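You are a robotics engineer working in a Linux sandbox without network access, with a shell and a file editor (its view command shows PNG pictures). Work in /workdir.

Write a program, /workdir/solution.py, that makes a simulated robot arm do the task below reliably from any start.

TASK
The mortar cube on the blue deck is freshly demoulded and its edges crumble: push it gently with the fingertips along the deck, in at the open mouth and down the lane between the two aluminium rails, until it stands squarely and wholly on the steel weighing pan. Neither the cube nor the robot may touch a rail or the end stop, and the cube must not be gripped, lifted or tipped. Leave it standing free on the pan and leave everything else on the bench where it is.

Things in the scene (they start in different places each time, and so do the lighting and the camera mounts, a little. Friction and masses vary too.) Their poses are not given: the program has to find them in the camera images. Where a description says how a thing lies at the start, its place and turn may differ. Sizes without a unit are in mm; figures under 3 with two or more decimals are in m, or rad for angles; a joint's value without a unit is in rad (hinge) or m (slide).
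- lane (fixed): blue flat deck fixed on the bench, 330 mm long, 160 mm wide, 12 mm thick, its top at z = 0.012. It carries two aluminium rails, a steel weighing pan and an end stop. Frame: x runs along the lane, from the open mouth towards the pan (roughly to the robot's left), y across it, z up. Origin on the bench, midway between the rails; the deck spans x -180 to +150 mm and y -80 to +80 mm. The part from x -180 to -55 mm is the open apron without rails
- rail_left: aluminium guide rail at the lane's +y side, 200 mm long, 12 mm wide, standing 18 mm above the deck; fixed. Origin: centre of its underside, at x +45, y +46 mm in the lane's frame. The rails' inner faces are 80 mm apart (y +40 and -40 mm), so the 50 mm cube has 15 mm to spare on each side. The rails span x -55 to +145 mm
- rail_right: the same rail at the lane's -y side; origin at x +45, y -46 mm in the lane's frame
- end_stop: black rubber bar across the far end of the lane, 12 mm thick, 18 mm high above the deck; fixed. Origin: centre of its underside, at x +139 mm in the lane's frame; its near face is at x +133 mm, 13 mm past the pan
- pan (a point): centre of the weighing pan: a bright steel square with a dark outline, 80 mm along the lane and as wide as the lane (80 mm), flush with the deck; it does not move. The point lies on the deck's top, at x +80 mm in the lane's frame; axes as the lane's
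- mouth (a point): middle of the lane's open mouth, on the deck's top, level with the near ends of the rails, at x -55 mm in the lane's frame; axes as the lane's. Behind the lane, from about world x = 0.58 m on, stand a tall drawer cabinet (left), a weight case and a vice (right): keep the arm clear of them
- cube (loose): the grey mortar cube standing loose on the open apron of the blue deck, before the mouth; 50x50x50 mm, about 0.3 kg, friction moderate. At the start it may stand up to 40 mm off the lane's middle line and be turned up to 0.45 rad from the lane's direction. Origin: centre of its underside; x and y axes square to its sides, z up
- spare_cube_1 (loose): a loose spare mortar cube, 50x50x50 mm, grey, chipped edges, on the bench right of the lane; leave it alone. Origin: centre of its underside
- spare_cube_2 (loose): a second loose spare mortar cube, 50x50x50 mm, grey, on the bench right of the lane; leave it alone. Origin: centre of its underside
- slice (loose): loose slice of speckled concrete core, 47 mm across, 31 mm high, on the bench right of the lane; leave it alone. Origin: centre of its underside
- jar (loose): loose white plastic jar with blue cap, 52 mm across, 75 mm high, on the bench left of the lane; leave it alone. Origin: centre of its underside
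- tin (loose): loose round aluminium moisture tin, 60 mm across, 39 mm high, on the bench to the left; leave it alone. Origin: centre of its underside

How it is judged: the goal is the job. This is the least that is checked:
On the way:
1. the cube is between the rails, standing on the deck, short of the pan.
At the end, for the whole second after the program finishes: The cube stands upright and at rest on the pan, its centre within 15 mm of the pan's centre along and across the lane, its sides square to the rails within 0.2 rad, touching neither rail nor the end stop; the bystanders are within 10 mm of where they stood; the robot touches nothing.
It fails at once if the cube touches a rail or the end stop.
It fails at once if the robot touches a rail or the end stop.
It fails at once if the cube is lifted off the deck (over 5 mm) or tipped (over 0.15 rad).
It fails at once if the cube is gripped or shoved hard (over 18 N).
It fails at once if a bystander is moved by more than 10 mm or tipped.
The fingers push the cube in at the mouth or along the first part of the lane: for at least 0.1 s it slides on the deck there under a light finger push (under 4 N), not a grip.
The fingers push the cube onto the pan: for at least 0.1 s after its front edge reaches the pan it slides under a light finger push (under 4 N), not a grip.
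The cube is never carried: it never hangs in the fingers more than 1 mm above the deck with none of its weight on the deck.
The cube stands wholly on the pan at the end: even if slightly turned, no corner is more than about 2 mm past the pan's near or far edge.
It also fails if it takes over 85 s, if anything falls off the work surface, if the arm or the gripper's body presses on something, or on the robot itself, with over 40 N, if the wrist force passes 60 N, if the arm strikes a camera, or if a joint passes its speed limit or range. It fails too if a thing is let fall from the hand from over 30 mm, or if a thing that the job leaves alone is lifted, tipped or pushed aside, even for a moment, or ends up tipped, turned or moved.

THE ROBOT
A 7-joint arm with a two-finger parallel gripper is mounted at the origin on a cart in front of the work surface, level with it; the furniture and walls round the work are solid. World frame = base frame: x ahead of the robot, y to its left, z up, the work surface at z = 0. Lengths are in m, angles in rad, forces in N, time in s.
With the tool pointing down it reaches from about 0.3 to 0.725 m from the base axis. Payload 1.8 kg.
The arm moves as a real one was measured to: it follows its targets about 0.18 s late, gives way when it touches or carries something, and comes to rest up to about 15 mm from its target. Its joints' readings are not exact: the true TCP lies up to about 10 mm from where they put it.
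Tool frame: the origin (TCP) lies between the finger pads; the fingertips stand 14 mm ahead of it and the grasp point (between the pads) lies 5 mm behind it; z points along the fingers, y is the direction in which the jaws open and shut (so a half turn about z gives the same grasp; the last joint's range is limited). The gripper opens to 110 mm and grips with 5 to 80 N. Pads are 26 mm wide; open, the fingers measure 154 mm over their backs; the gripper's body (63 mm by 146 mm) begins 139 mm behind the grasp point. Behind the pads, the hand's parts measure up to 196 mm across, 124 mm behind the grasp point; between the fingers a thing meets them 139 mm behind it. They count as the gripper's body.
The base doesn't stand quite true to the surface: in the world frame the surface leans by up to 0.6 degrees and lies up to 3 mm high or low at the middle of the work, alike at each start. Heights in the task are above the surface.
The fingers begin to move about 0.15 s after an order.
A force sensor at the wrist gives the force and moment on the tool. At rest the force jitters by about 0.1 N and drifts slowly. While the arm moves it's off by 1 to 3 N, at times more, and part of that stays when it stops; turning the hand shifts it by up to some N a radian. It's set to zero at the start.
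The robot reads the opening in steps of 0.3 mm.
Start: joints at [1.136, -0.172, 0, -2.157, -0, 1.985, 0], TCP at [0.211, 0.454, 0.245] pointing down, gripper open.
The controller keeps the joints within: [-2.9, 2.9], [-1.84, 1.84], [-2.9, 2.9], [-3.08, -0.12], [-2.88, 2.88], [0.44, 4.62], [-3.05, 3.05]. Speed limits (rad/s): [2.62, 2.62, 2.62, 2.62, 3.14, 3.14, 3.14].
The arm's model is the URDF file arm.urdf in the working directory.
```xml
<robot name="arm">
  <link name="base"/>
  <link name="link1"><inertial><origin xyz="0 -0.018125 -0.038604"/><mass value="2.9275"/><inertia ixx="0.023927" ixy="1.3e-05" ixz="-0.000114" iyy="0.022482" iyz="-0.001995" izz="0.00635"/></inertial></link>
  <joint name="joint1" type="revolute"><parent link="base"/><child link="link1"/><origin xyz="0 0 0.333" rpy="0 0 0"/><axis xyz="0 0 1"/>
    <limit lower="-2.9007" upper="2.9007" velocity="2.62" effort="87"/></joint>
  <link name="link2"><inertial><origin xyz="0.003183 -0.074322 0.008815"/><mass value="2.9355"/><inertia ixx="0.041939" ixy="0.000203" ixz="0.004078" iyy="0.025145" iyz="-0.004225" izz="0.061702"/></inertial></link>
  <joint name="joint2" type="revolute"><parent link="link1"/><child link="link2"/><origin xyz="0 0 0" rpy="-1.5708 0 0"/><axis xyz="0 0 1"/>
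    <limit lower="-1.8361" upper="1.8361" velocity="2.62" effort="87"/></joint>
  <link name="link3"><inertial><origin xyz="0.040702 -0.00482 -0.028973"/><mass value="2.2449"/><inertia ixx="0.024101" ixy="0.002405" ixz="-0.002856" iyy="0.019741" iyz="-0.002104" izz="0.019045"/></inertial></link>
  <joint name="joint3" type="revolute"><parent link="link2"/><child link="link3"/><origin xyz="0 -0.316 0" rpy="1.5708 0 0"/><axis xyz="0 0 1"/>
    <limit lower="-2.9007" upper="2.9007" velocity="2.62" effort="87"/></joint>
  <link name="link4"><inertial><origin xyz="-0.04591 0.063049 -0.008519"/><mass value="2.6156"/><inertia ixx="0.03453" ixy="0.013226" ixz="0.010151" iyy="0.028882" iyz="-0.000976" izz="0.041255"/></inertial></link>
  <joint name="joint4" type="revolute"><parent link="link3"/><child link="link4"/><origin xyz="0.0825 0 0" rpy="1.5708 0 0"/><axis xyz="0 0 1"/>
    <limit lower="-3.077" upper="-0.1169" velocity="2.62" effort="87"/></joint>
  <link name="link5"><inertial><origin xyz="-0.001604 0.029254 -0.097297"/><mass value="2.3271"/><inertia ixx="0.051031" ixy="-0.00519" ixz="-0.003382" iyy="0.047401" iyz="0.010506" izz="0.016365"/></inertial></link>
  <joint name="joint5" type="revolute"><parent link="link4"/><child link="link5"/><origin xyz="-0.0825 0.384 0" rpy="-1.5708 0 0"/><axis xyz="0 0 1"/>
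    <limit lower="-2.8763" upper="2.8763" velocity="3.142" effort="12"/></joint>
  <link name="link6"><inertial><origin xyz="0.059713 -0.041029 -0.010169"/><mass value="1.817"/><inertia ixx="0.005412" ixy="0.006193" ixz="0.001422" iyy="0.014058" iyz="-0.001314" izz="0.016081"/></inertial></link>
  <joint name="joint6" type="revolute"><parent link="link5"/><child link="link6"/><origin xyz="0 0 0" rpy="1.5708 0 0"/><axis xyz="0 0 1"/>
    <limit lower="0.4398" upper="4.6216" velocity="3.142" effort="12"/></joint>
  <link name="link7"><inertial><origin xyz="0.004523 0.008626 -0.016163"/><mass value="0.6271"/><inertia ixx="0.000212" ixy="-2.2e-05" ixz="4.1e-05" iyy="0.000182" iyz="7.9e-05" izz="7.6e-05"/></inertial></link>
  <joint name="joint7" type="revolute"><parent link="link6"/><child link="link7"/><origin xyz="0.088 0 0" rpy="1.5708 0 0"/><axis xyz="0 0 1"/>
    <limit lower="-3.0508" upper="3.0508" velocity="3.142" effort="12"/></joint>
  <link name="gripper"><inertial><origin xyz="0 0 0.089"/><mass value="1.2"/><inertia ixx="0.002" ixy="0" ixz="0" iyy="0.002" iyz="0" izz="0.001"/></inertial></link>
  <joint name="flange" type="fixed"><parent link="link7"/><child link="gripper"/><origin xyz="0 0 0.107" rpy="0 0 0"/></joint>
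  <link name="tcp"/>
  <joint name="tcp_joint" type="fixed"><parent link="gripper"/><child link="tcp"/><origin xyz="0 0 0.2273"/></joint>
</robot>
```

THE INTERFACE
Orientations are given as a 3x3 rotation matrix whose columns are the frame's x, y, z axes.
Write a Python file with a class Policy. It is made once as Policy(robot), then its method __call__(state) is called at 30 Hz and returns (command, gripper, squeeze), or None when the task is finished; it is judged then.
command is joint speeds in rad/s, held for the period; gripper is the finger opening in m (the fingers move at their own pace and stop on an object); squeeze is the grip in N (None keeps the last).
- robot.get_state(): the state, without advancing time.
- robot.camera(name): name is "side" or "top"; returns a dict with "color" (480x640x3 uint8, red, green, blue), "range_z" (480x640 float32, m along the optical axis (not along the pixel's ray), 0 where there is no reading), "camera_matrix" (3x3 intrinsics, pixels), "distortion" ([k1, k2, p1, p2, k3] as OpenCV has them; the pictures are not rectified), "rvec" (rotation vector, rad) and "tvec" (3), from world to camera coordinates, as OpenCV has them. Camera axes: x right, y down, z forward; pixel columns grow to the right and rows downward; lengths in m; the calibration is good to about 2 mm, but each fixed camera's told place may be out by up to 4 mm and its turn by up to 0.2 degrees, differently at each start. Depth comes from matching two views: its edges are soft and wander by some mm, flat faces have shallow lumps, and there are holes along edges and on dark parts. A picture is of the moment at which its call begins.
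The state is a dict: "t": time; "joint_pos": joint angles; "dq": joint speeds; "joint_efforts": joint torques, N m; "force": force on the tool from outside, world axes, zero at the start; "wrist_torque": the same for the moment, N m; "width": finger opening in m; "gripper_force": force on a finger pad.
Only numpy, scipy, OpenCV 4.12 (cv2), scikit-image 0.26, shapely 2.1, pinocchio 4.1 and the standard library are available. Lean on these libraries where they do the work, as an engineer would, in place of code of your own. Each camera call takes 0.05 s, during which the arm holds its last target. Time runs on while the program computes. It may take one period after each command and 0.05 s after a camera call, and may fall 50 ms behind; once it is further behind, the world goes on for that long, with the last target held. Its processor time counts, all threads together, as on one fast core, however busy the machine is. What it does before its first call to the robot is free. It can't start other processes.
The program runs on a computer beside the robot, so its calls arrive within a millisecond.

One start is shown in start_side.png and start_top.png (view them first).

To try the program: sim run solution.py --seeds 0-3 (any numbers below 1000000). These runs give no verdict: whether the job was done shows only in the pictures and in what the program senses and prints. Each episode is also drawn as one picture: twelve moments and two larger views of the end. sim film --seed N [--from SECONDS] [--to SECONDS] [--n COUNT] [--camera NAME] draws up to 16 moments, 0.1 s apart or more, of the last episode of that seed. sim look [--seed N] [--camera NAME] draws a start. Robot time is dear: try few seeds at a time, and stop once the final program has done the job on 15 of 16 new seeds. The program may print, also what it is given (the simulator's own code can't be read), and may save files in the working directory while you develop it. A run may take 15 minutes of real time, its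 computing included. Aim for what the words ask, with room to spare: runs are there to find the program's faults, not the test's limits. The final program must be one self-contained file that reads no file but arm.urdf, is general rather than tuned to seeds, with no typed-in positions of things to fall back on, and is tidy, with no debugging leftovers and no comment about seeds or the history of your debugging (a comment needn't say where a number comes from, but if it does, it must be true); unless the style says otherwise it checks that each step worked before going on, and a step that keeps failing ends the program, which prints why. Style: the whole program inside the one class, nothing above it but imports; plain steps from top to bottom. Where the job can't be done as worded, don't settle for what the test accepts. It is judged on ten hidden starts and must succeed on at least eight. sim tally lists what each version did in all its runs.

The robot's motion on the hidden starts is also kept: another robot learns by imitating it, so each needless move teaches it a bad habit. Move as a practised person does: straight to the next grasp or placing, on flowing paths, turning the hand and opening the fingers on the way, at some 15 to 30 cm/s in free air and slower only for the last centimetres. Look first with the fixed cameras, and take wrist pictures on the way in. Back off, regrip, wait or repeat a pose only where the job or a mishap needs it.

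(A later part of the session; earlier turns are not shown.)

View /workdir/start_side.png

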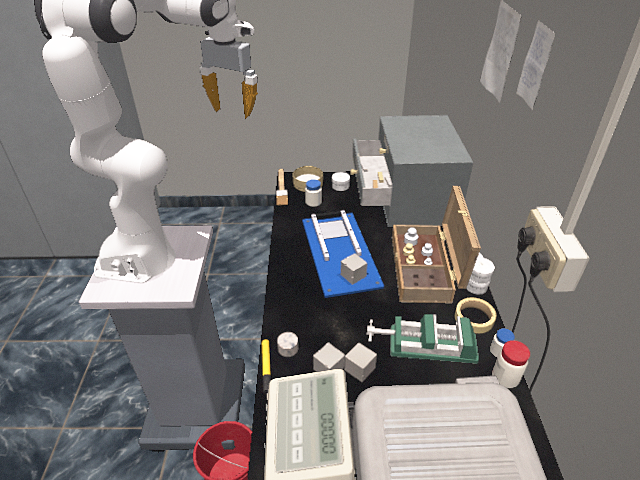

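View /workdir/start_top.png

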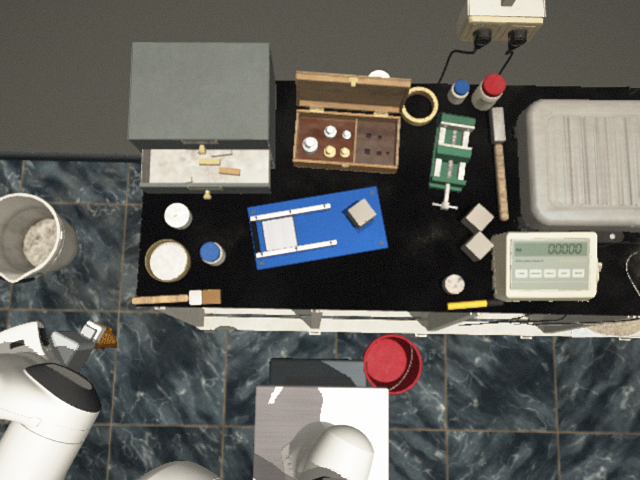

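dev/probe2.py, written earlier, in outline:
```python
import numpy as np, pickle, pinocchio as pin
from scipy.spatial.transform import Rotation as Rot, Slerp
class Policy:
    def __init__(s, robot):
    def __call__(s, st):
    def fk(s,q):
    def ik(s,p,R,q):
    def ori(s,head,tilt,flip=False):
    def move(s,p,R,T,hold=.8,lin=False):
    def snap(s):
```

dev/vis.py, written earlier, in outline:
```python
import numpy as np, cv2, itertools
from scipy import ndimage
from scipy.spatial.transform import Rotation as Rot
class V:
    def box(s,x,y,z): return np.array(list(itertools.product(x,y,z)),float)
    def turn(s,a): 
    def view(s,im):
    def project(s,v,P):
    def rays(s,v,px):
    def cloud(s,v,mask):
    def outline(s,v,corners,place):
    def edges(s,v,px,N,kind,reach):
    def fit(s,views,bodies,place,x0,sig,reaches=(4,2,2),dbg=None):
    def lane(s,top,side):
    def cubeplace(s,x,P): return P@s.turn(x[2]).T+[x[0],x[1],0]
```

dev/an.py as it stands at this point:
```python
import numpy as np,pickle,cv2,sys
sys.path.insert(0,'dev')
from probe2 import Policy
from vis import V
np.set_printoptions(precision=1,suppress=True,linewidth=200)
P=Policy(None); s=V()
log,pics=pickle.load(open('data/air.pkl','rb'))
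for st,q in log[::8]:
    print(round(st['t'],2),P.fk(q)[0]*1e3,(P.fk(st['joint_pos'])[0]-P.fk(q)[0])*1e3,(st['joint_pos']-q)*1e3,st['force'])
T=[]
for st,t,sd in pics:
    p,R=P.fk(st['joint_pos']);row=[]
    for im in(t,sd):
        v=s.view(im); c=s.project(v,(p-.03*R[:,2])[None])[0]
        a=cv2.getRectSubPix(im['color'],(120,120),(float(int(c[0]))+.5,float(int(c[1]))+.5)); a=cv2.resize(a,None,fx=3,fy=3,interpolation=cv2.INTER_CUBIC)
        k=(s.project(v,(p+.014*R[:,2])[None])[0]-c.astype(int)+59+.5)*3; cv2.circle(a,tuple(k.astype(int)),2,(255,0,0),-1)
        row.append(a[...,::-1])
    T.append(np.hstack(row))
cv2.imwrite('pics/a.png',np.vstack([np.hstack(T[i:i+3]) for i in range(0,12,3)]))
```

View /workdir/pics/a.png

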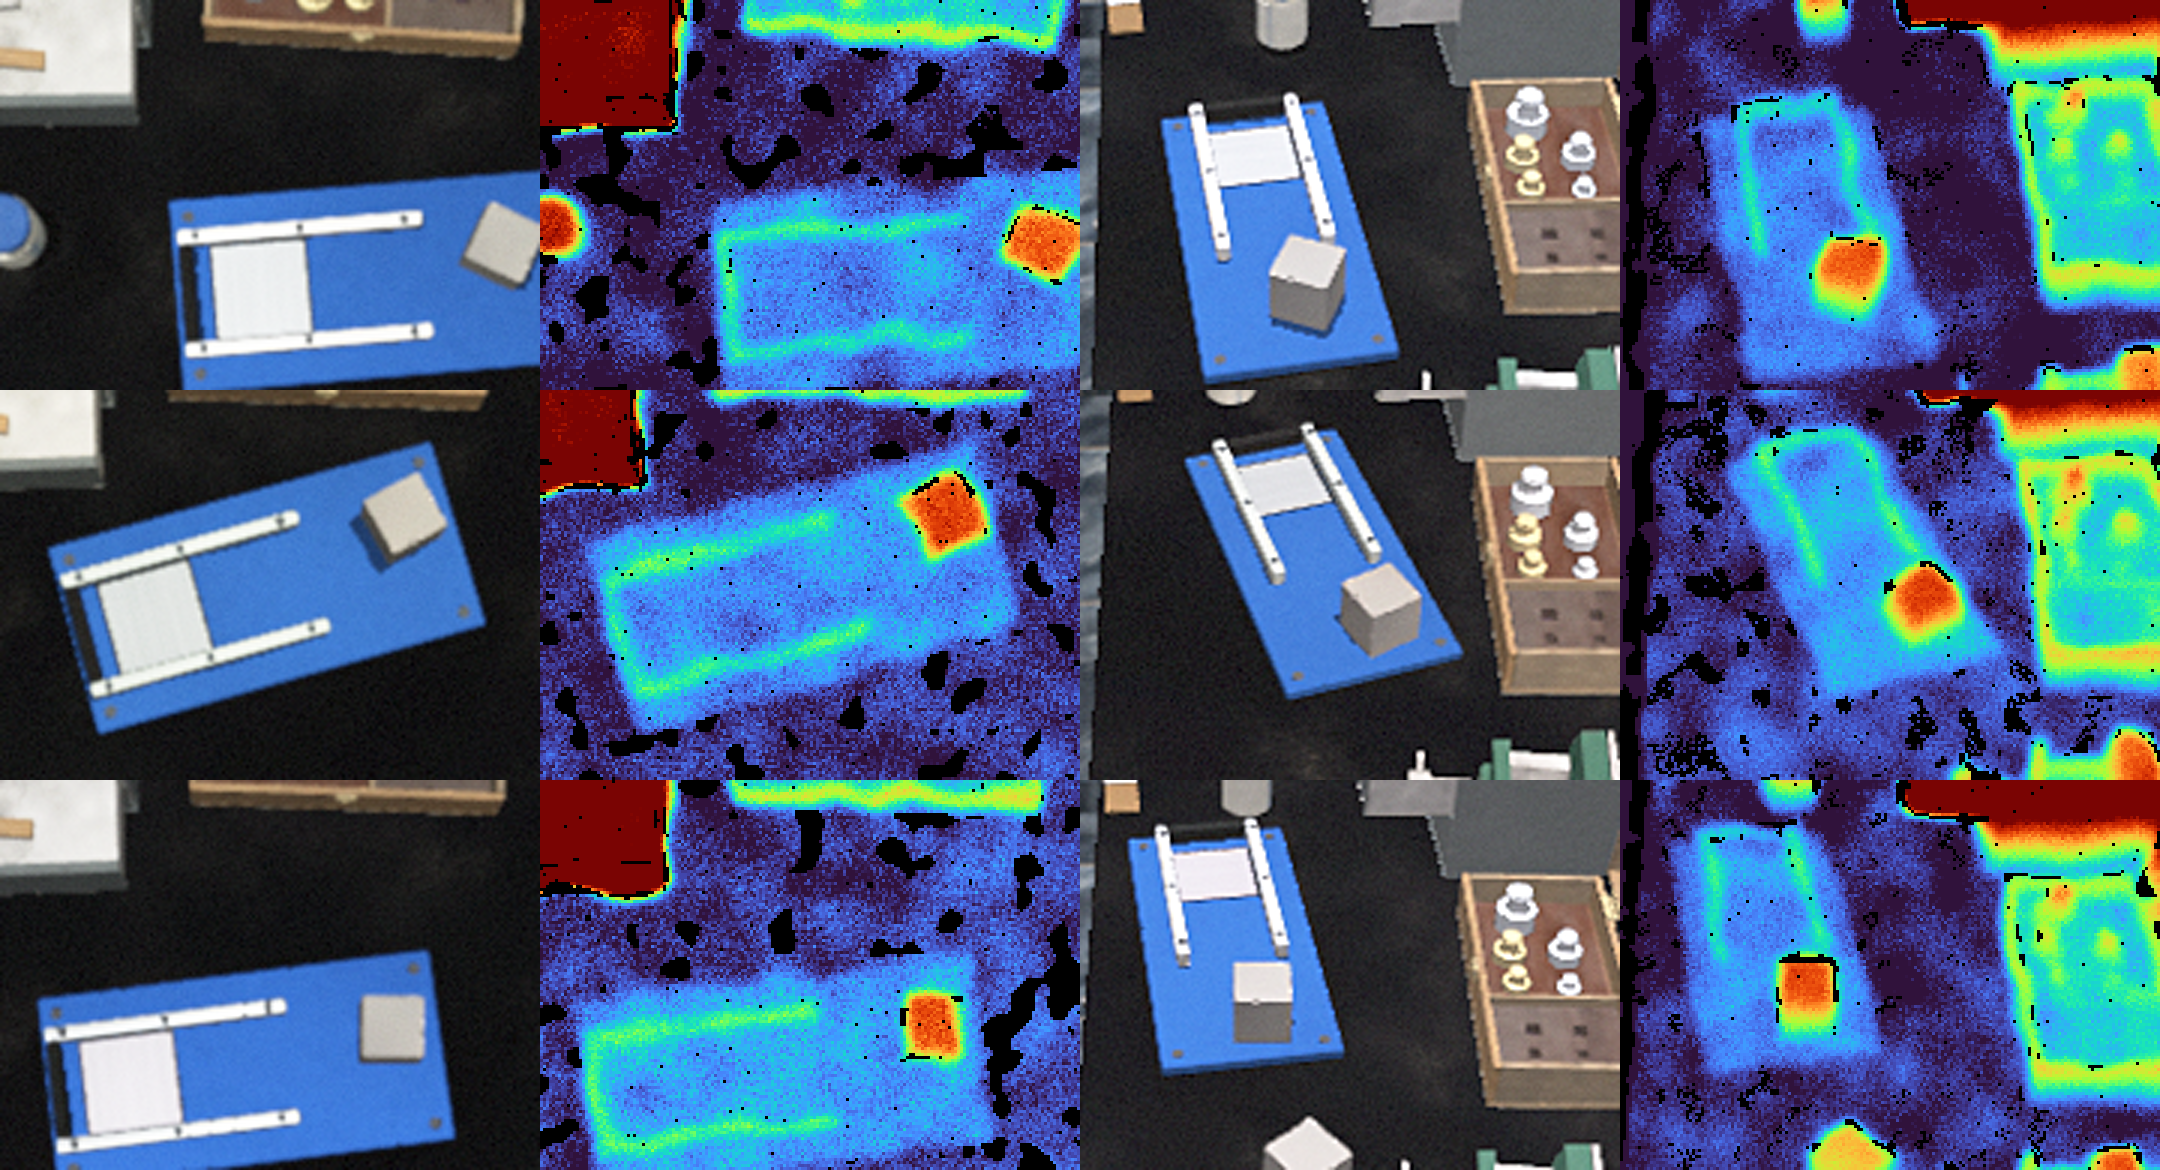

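```bash
cd /workdir; sed -i 's/^for st,q in log\[::8\]/for st,q in []/; s/in pics:/in pics[:9]:/; s/range(0,12,3)/range(0,9,3)/; s/(120,120)/(90,90)/; s/fx=3,fy=3/fx=4,fy=4/; s/+59+.5)\*3/+44+.5)*4/' dev/an.py; python3 dev/an.py
```

View /workdir/pics/a.png

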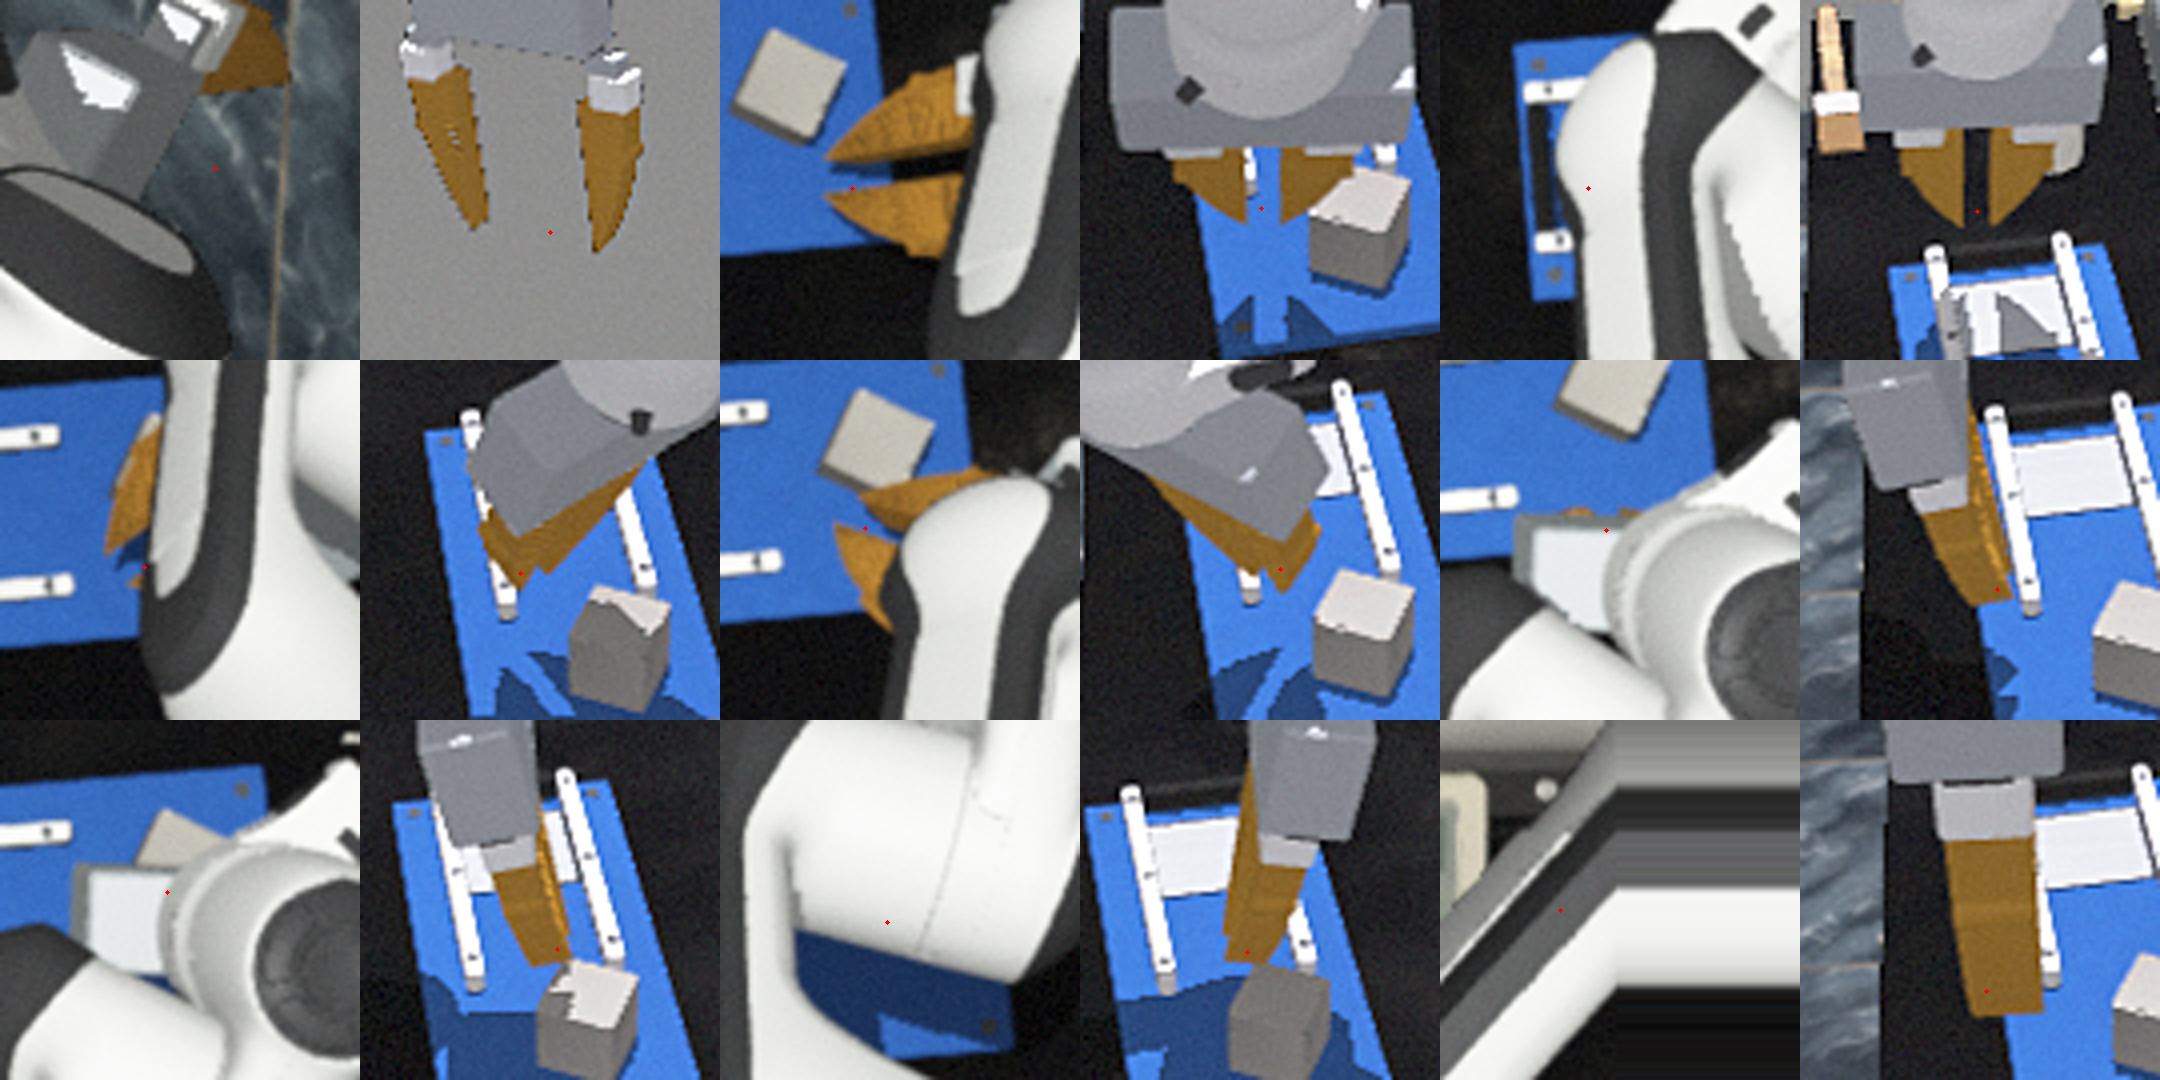

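```bash
cd /workdir; cat > dev/ident.py <<'E'
import numpy as np,pickle,sys,pinocchio as pin
sys.path.insert(0,'dev')
from probe2 import Policy
from scipy.optimize import least_squares
np.set_printoptions(precision=3,suppress=True,linewidth=200)
P=Policy(None)
log,pics=pickle.load(open('data/air.pkl','rb'))
log=[l for l in log if l[0]['t']<31.3]
t=np.array([l[0]['t'] for l in log]);q=np.array([l[0]['joint_pos'] for l in log]);qt=np.array([l[1] for l in log]);dq=np.array([l[0]['dq'] for l in log]);tau=np.array([l[0]['joint_efforts'] for l in log])
Js=np.array([pin.computeFrameJacobian(P.m,P.d,x,P.m.getFrameId('gripper'),pin.LOCAL_WORLD_ALIGNED).copy() for x in q])
ddq=np.gradient(dq,t,axis=0)
Ma=np.array([pin.rnea(P.m,P.d,a,b,c).copy()-pin.computeGeneralizedGravity(P.m,P.d,a) for a,b,c in zip(q,dq,ddq)])
Kq=np.array([40,30,50,25,35,25,10.])
def res(x):
    kq=x[:7];kd=x[7:14];f=x[14:21];Kx=np.repeat(x[21:23],3);Kd=np.repeat(x[23:25],3)
    e=np.stack([np.interp(t-x[25],t,qt[:,j]) for j in range(7)],1)-q
    u=kq*e-kd*dq+np.einsum('nij,ni->nj',Js,Kx*np.einsum('nij,nj->ni',Js,e)-Kd*np.einsum('nij,nj->ni',Js,dq))
    m=abs(dq)>.015
    return np.r_[((u-f*np.sign(dq)-Ma-x[26]*ddq-x[27:34])*m).ravel(),30*(kq-Kq)/Kq]
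x0=np.r_[Kq,4,6,5,5,3,2,1,np.ones(7),400,15,37,2,.02,.1,np.zeros(7)]
r=least_squares(res,x0,loss='soft_l1',f_scale=.2,x_scale=abs(x0)+.1);x=r.x
print(x[:7],x[7:14],x[14:21],x[21:27],x[27:],res(x)[:-7].reshape(-1,7).std(0),sep='\n'); np.save('data/plant.npy',x)
print(np.diff(t)[:5],q[::60])
E
python3 dev/ident.py
cat > dev/fing.py <<'E'
import numpy as np,pickle,cv2,sys
sys.path.insert(0,'dev')
from probe2 import Policy
from vis import V
from scipy.optimize import least_squares
np.set_printoptions(precision=2,suppress=True,linewidth=200)
P=Policy(None); s=V()
log,pics=pickle.load(open('data/air.pkl','rb'))
top,side=s.view(pics[0][1]),s.view(pics[0][2]); L=s.lane(top,side)
from scipy.spatial.transform import Rotation as Rot
RL=s.turn(L[0][5]); pL=(L[0][:3]+L[1][:3])/2
Z=np.array([.014,-.03,-.07])
def fingers(sh,w):
    return [np.array([[a*sh[i],g*(w/2+b*sh[3+i]),Z[i]+(sh[6] if i==0 else 0)] for i in range(3) for a in(-1,1) for b in(0,1)]) for g in(-1,1)]
sh=np.array([.013,.016,.019,.003,.018,.03,0])
idx=[1,2,3,4,5,6,7]; off={i:np.array([.0,.007,0]) for i in idx}
def mk(im,ref):
    v=s.view(im); v['R'],v['t']=ref['R'],ref['t']; return v
VS={i:[mk(pics[i][1],top),mk(pics[i][2],side)] for i in idx}
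def plc(i,o,C):
    p,R=P.fk(pics[i][0]['joint_pos']); return (C@R.T+p-pL)@RL+o
off={i:np.array([.007,-.003,0]) for i in idx}
for it,reach in enumerate((5,4,3,2,2,2)):
    obs=[]
    for i in idx:
        w=pics[i][0]['width']
        for v in VS[i]:
            for g,C in enumerate(fingers(sh,w)):
                px=s.project(v,plc(i,off[i],C)); h=cv2.convexHull(px.astype('f4'),returnPoints=False)[:,0]
                for a,b in zip(h,np.roll(h,-1)):
                    if a>=8 and b>=8: continue
                    d=px[b]-px[a];l=np.hypot(*d)
                    if l<3: continue
                    f=np.linspace(1/l,1-1/l,int(l))[:,None];N=np.tile([d[1]/l,-d[0]/l],(len(f),1))
                    e,ok=s.edges(v,px[a]+f*d,N,'orange',reach)
                    c=v['color'][np.clip((e+2*N)[:,1].round().astype(int),0,479),np.clip((e+2*N)[:,0].round().astype(int),0,639)].astype(int)
                    ok&=(c[:,2]-c[:,0]>30)|(c.max(1)<45)
                    if ok.any(): obs.append((i,v,g,a,b,f[ok],N[ok],e[ok],w))
    def res(x):
        o=x[7:].reshape(-1,3); r=[]
        for i,v,g,a,b,f,N,e,w in obs:
            C=fingers(x[:7],w)[g]; r.append(((s.project(v,plc(i,o[idx.index(i)],C[a]+f*(C[b]-C[a])))-e)*N).sum(1))
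        return np.r_[np.concatenate(r),(o-o.mean(0)).ravel()*200,x[6]*1e4]
    r=least_squares(res,np.r_[sh,np.ravel([off[i] for i in idx])],loss='cauchy',f_scale=.7,x_scale=.001,max_nfev=8);sh=r.x[:7]
    for k,i in enumerate(idx): off[i]=r.x[7+3*k:10+3*k]
    print(sh*1e3,np.median(abs(r.fun)),len(r.fun))
print(r.x[7:].reshape(-1,3)*1e3,[p[0]['width'] for p in pics])
T=[]
for i in idx[:6]:
    for v in VS[i]:
        c=s.project(v,plc(i,off[i],np.array([[0,0,-.02]])))[0].astype(int)-30
        a=cv2.resize(v['color'][c[1]:c[1]+60,c[0]:c[0]+60,::-1],None,fx=8,fy=8,interpolation=cv2.INTER_CUBIC)
        for C in fingers(sh,pics[i][0]['width']):
            cv2.polylines(a,[cv2.convexHull(((s.project(v,plc(i,off[i],C))-c+.5)*8).astype('i4'))],True,(0,255,0))
        T.append(a)
cv2.imwrite('pics/a.png',np.vstack([np.hstack(T[i:i+4]) for i in(0,4,8)]))
E
python3 dev/fing.py
```

View /workdir/pics/a.png

```text
[39.266 29.63  50.103 24.599 35.009 25.007 10.002]
[6.17  6.913 7.271 6.421 4.002 2.921 1.628]
[0.903 1.107 0.692 1.19  1.021 0.49  0.536]
[385.644  15.165  38.039   2.178   0.043   0.103]
[-0.119 -0.246 -0.279  0.125  0.125  0.071 -0.192]
[0.124 0.118 0.086 0.065 0.035 0.027 0.02 ]
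[0.133 0.033 0.033 0.033 0.033] [[ 1.136 -0.173  0.    -2.156 -0.     1.985  0.   ]
 [ 0.483 -0.501 -0.669 -2.44  -0.036  2.034 -1.58 ]
 [-0.449  0.192 -0.166 -2.111  0.395  1.995 -2.385]
 [-0.558  0.196 -0.006 -2.118  0.395  2.014 -2.383]
 [-0.473  0.108  0.023 -2.244  0.441  2.083 -2.314]
 [-0.28   0.012  0.045 -2.382  0.524  2.19  -2.182]
 [-0.147 -0.016  0.031 -2.425  0.564  2.247 -2.104]
 [-0.381  0.288 -0.05  -1.956  0.215  1.847 -2.767]
 [-0.5    0.111 -0.05  -2.253  0.509  2.15  -2.212]
 [-0.507 -0.059 -0.008 -2.502  0.646  2.413 -1.841]
 [-0.474 -0.251  0.107 -2.711  0.222  2.621 -0.559]
 [-0.377 -0.185  0.041 -2.64   0.169  2.634 -0.483]
 [-0.337 -0.082  0.025 -2.529  0.151  2.634 -0.443]
 [-0.287  0.2    0.023 -2.065 -0.039  2.085 -0.25 ]
 [-0.444  0.087 -0.072 -1.898 -0.049  1.888 -0.465]
 [-0.841  0.421 -0.035 -0.928  0.001  1.35  -0.849]]
lane [ 0.49 -0.05  0.    0.   -0.    1.66] 444 444 0.11 (0.16155999898910522, 0.3313377797603607)
lane [ 0.49 -0.04 -0.    0.    0.01  1.66] 272 290 0.14 (0.16155999898910522, 0.3313377797603607)
[13.3  12.59 14.69  2.96 23.95 35.97 -0.  ] 0.2632111260636105 617
[13.74  8.79 15.7   1.77 26.37 34.6  -0.  ] 0.22252762239529264 665
[13.58  9.01 15.39  1.73 26.54 34.65  0.  ] 0.1967441098943271 642
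[13.5   8.78 15.42  1.88 26.4  34.8  -0.  ] 0.1951541210014278 629
[13.5   9.21 15.36  1.9  26.39 34.81 -0.  ] 0.1912032796597393 626
[13.5   8.79 15.43  1.87 26.42 34.83 -0.  ] 0.1884943779003478 626
[[ 6.34 -3.48 -6.87]
 [ 5.97 -1.54 -6.02]
 [ 9.17 -2.97 -6.47]
 [ 4.42 -0.67 -2.89]
 [ 4.98  1.66 -5.85]
 [ 5.3   0.9  -6.27]
 [ 7.17 -1.84 -5.07]] [0.11049999999999999, 0.02002, 0.02002, 0.02002, 0.02002, 0.02002, 0.02002, 0.02002, 0.02002, 0.02002, 0.02002, 0.00052]
```

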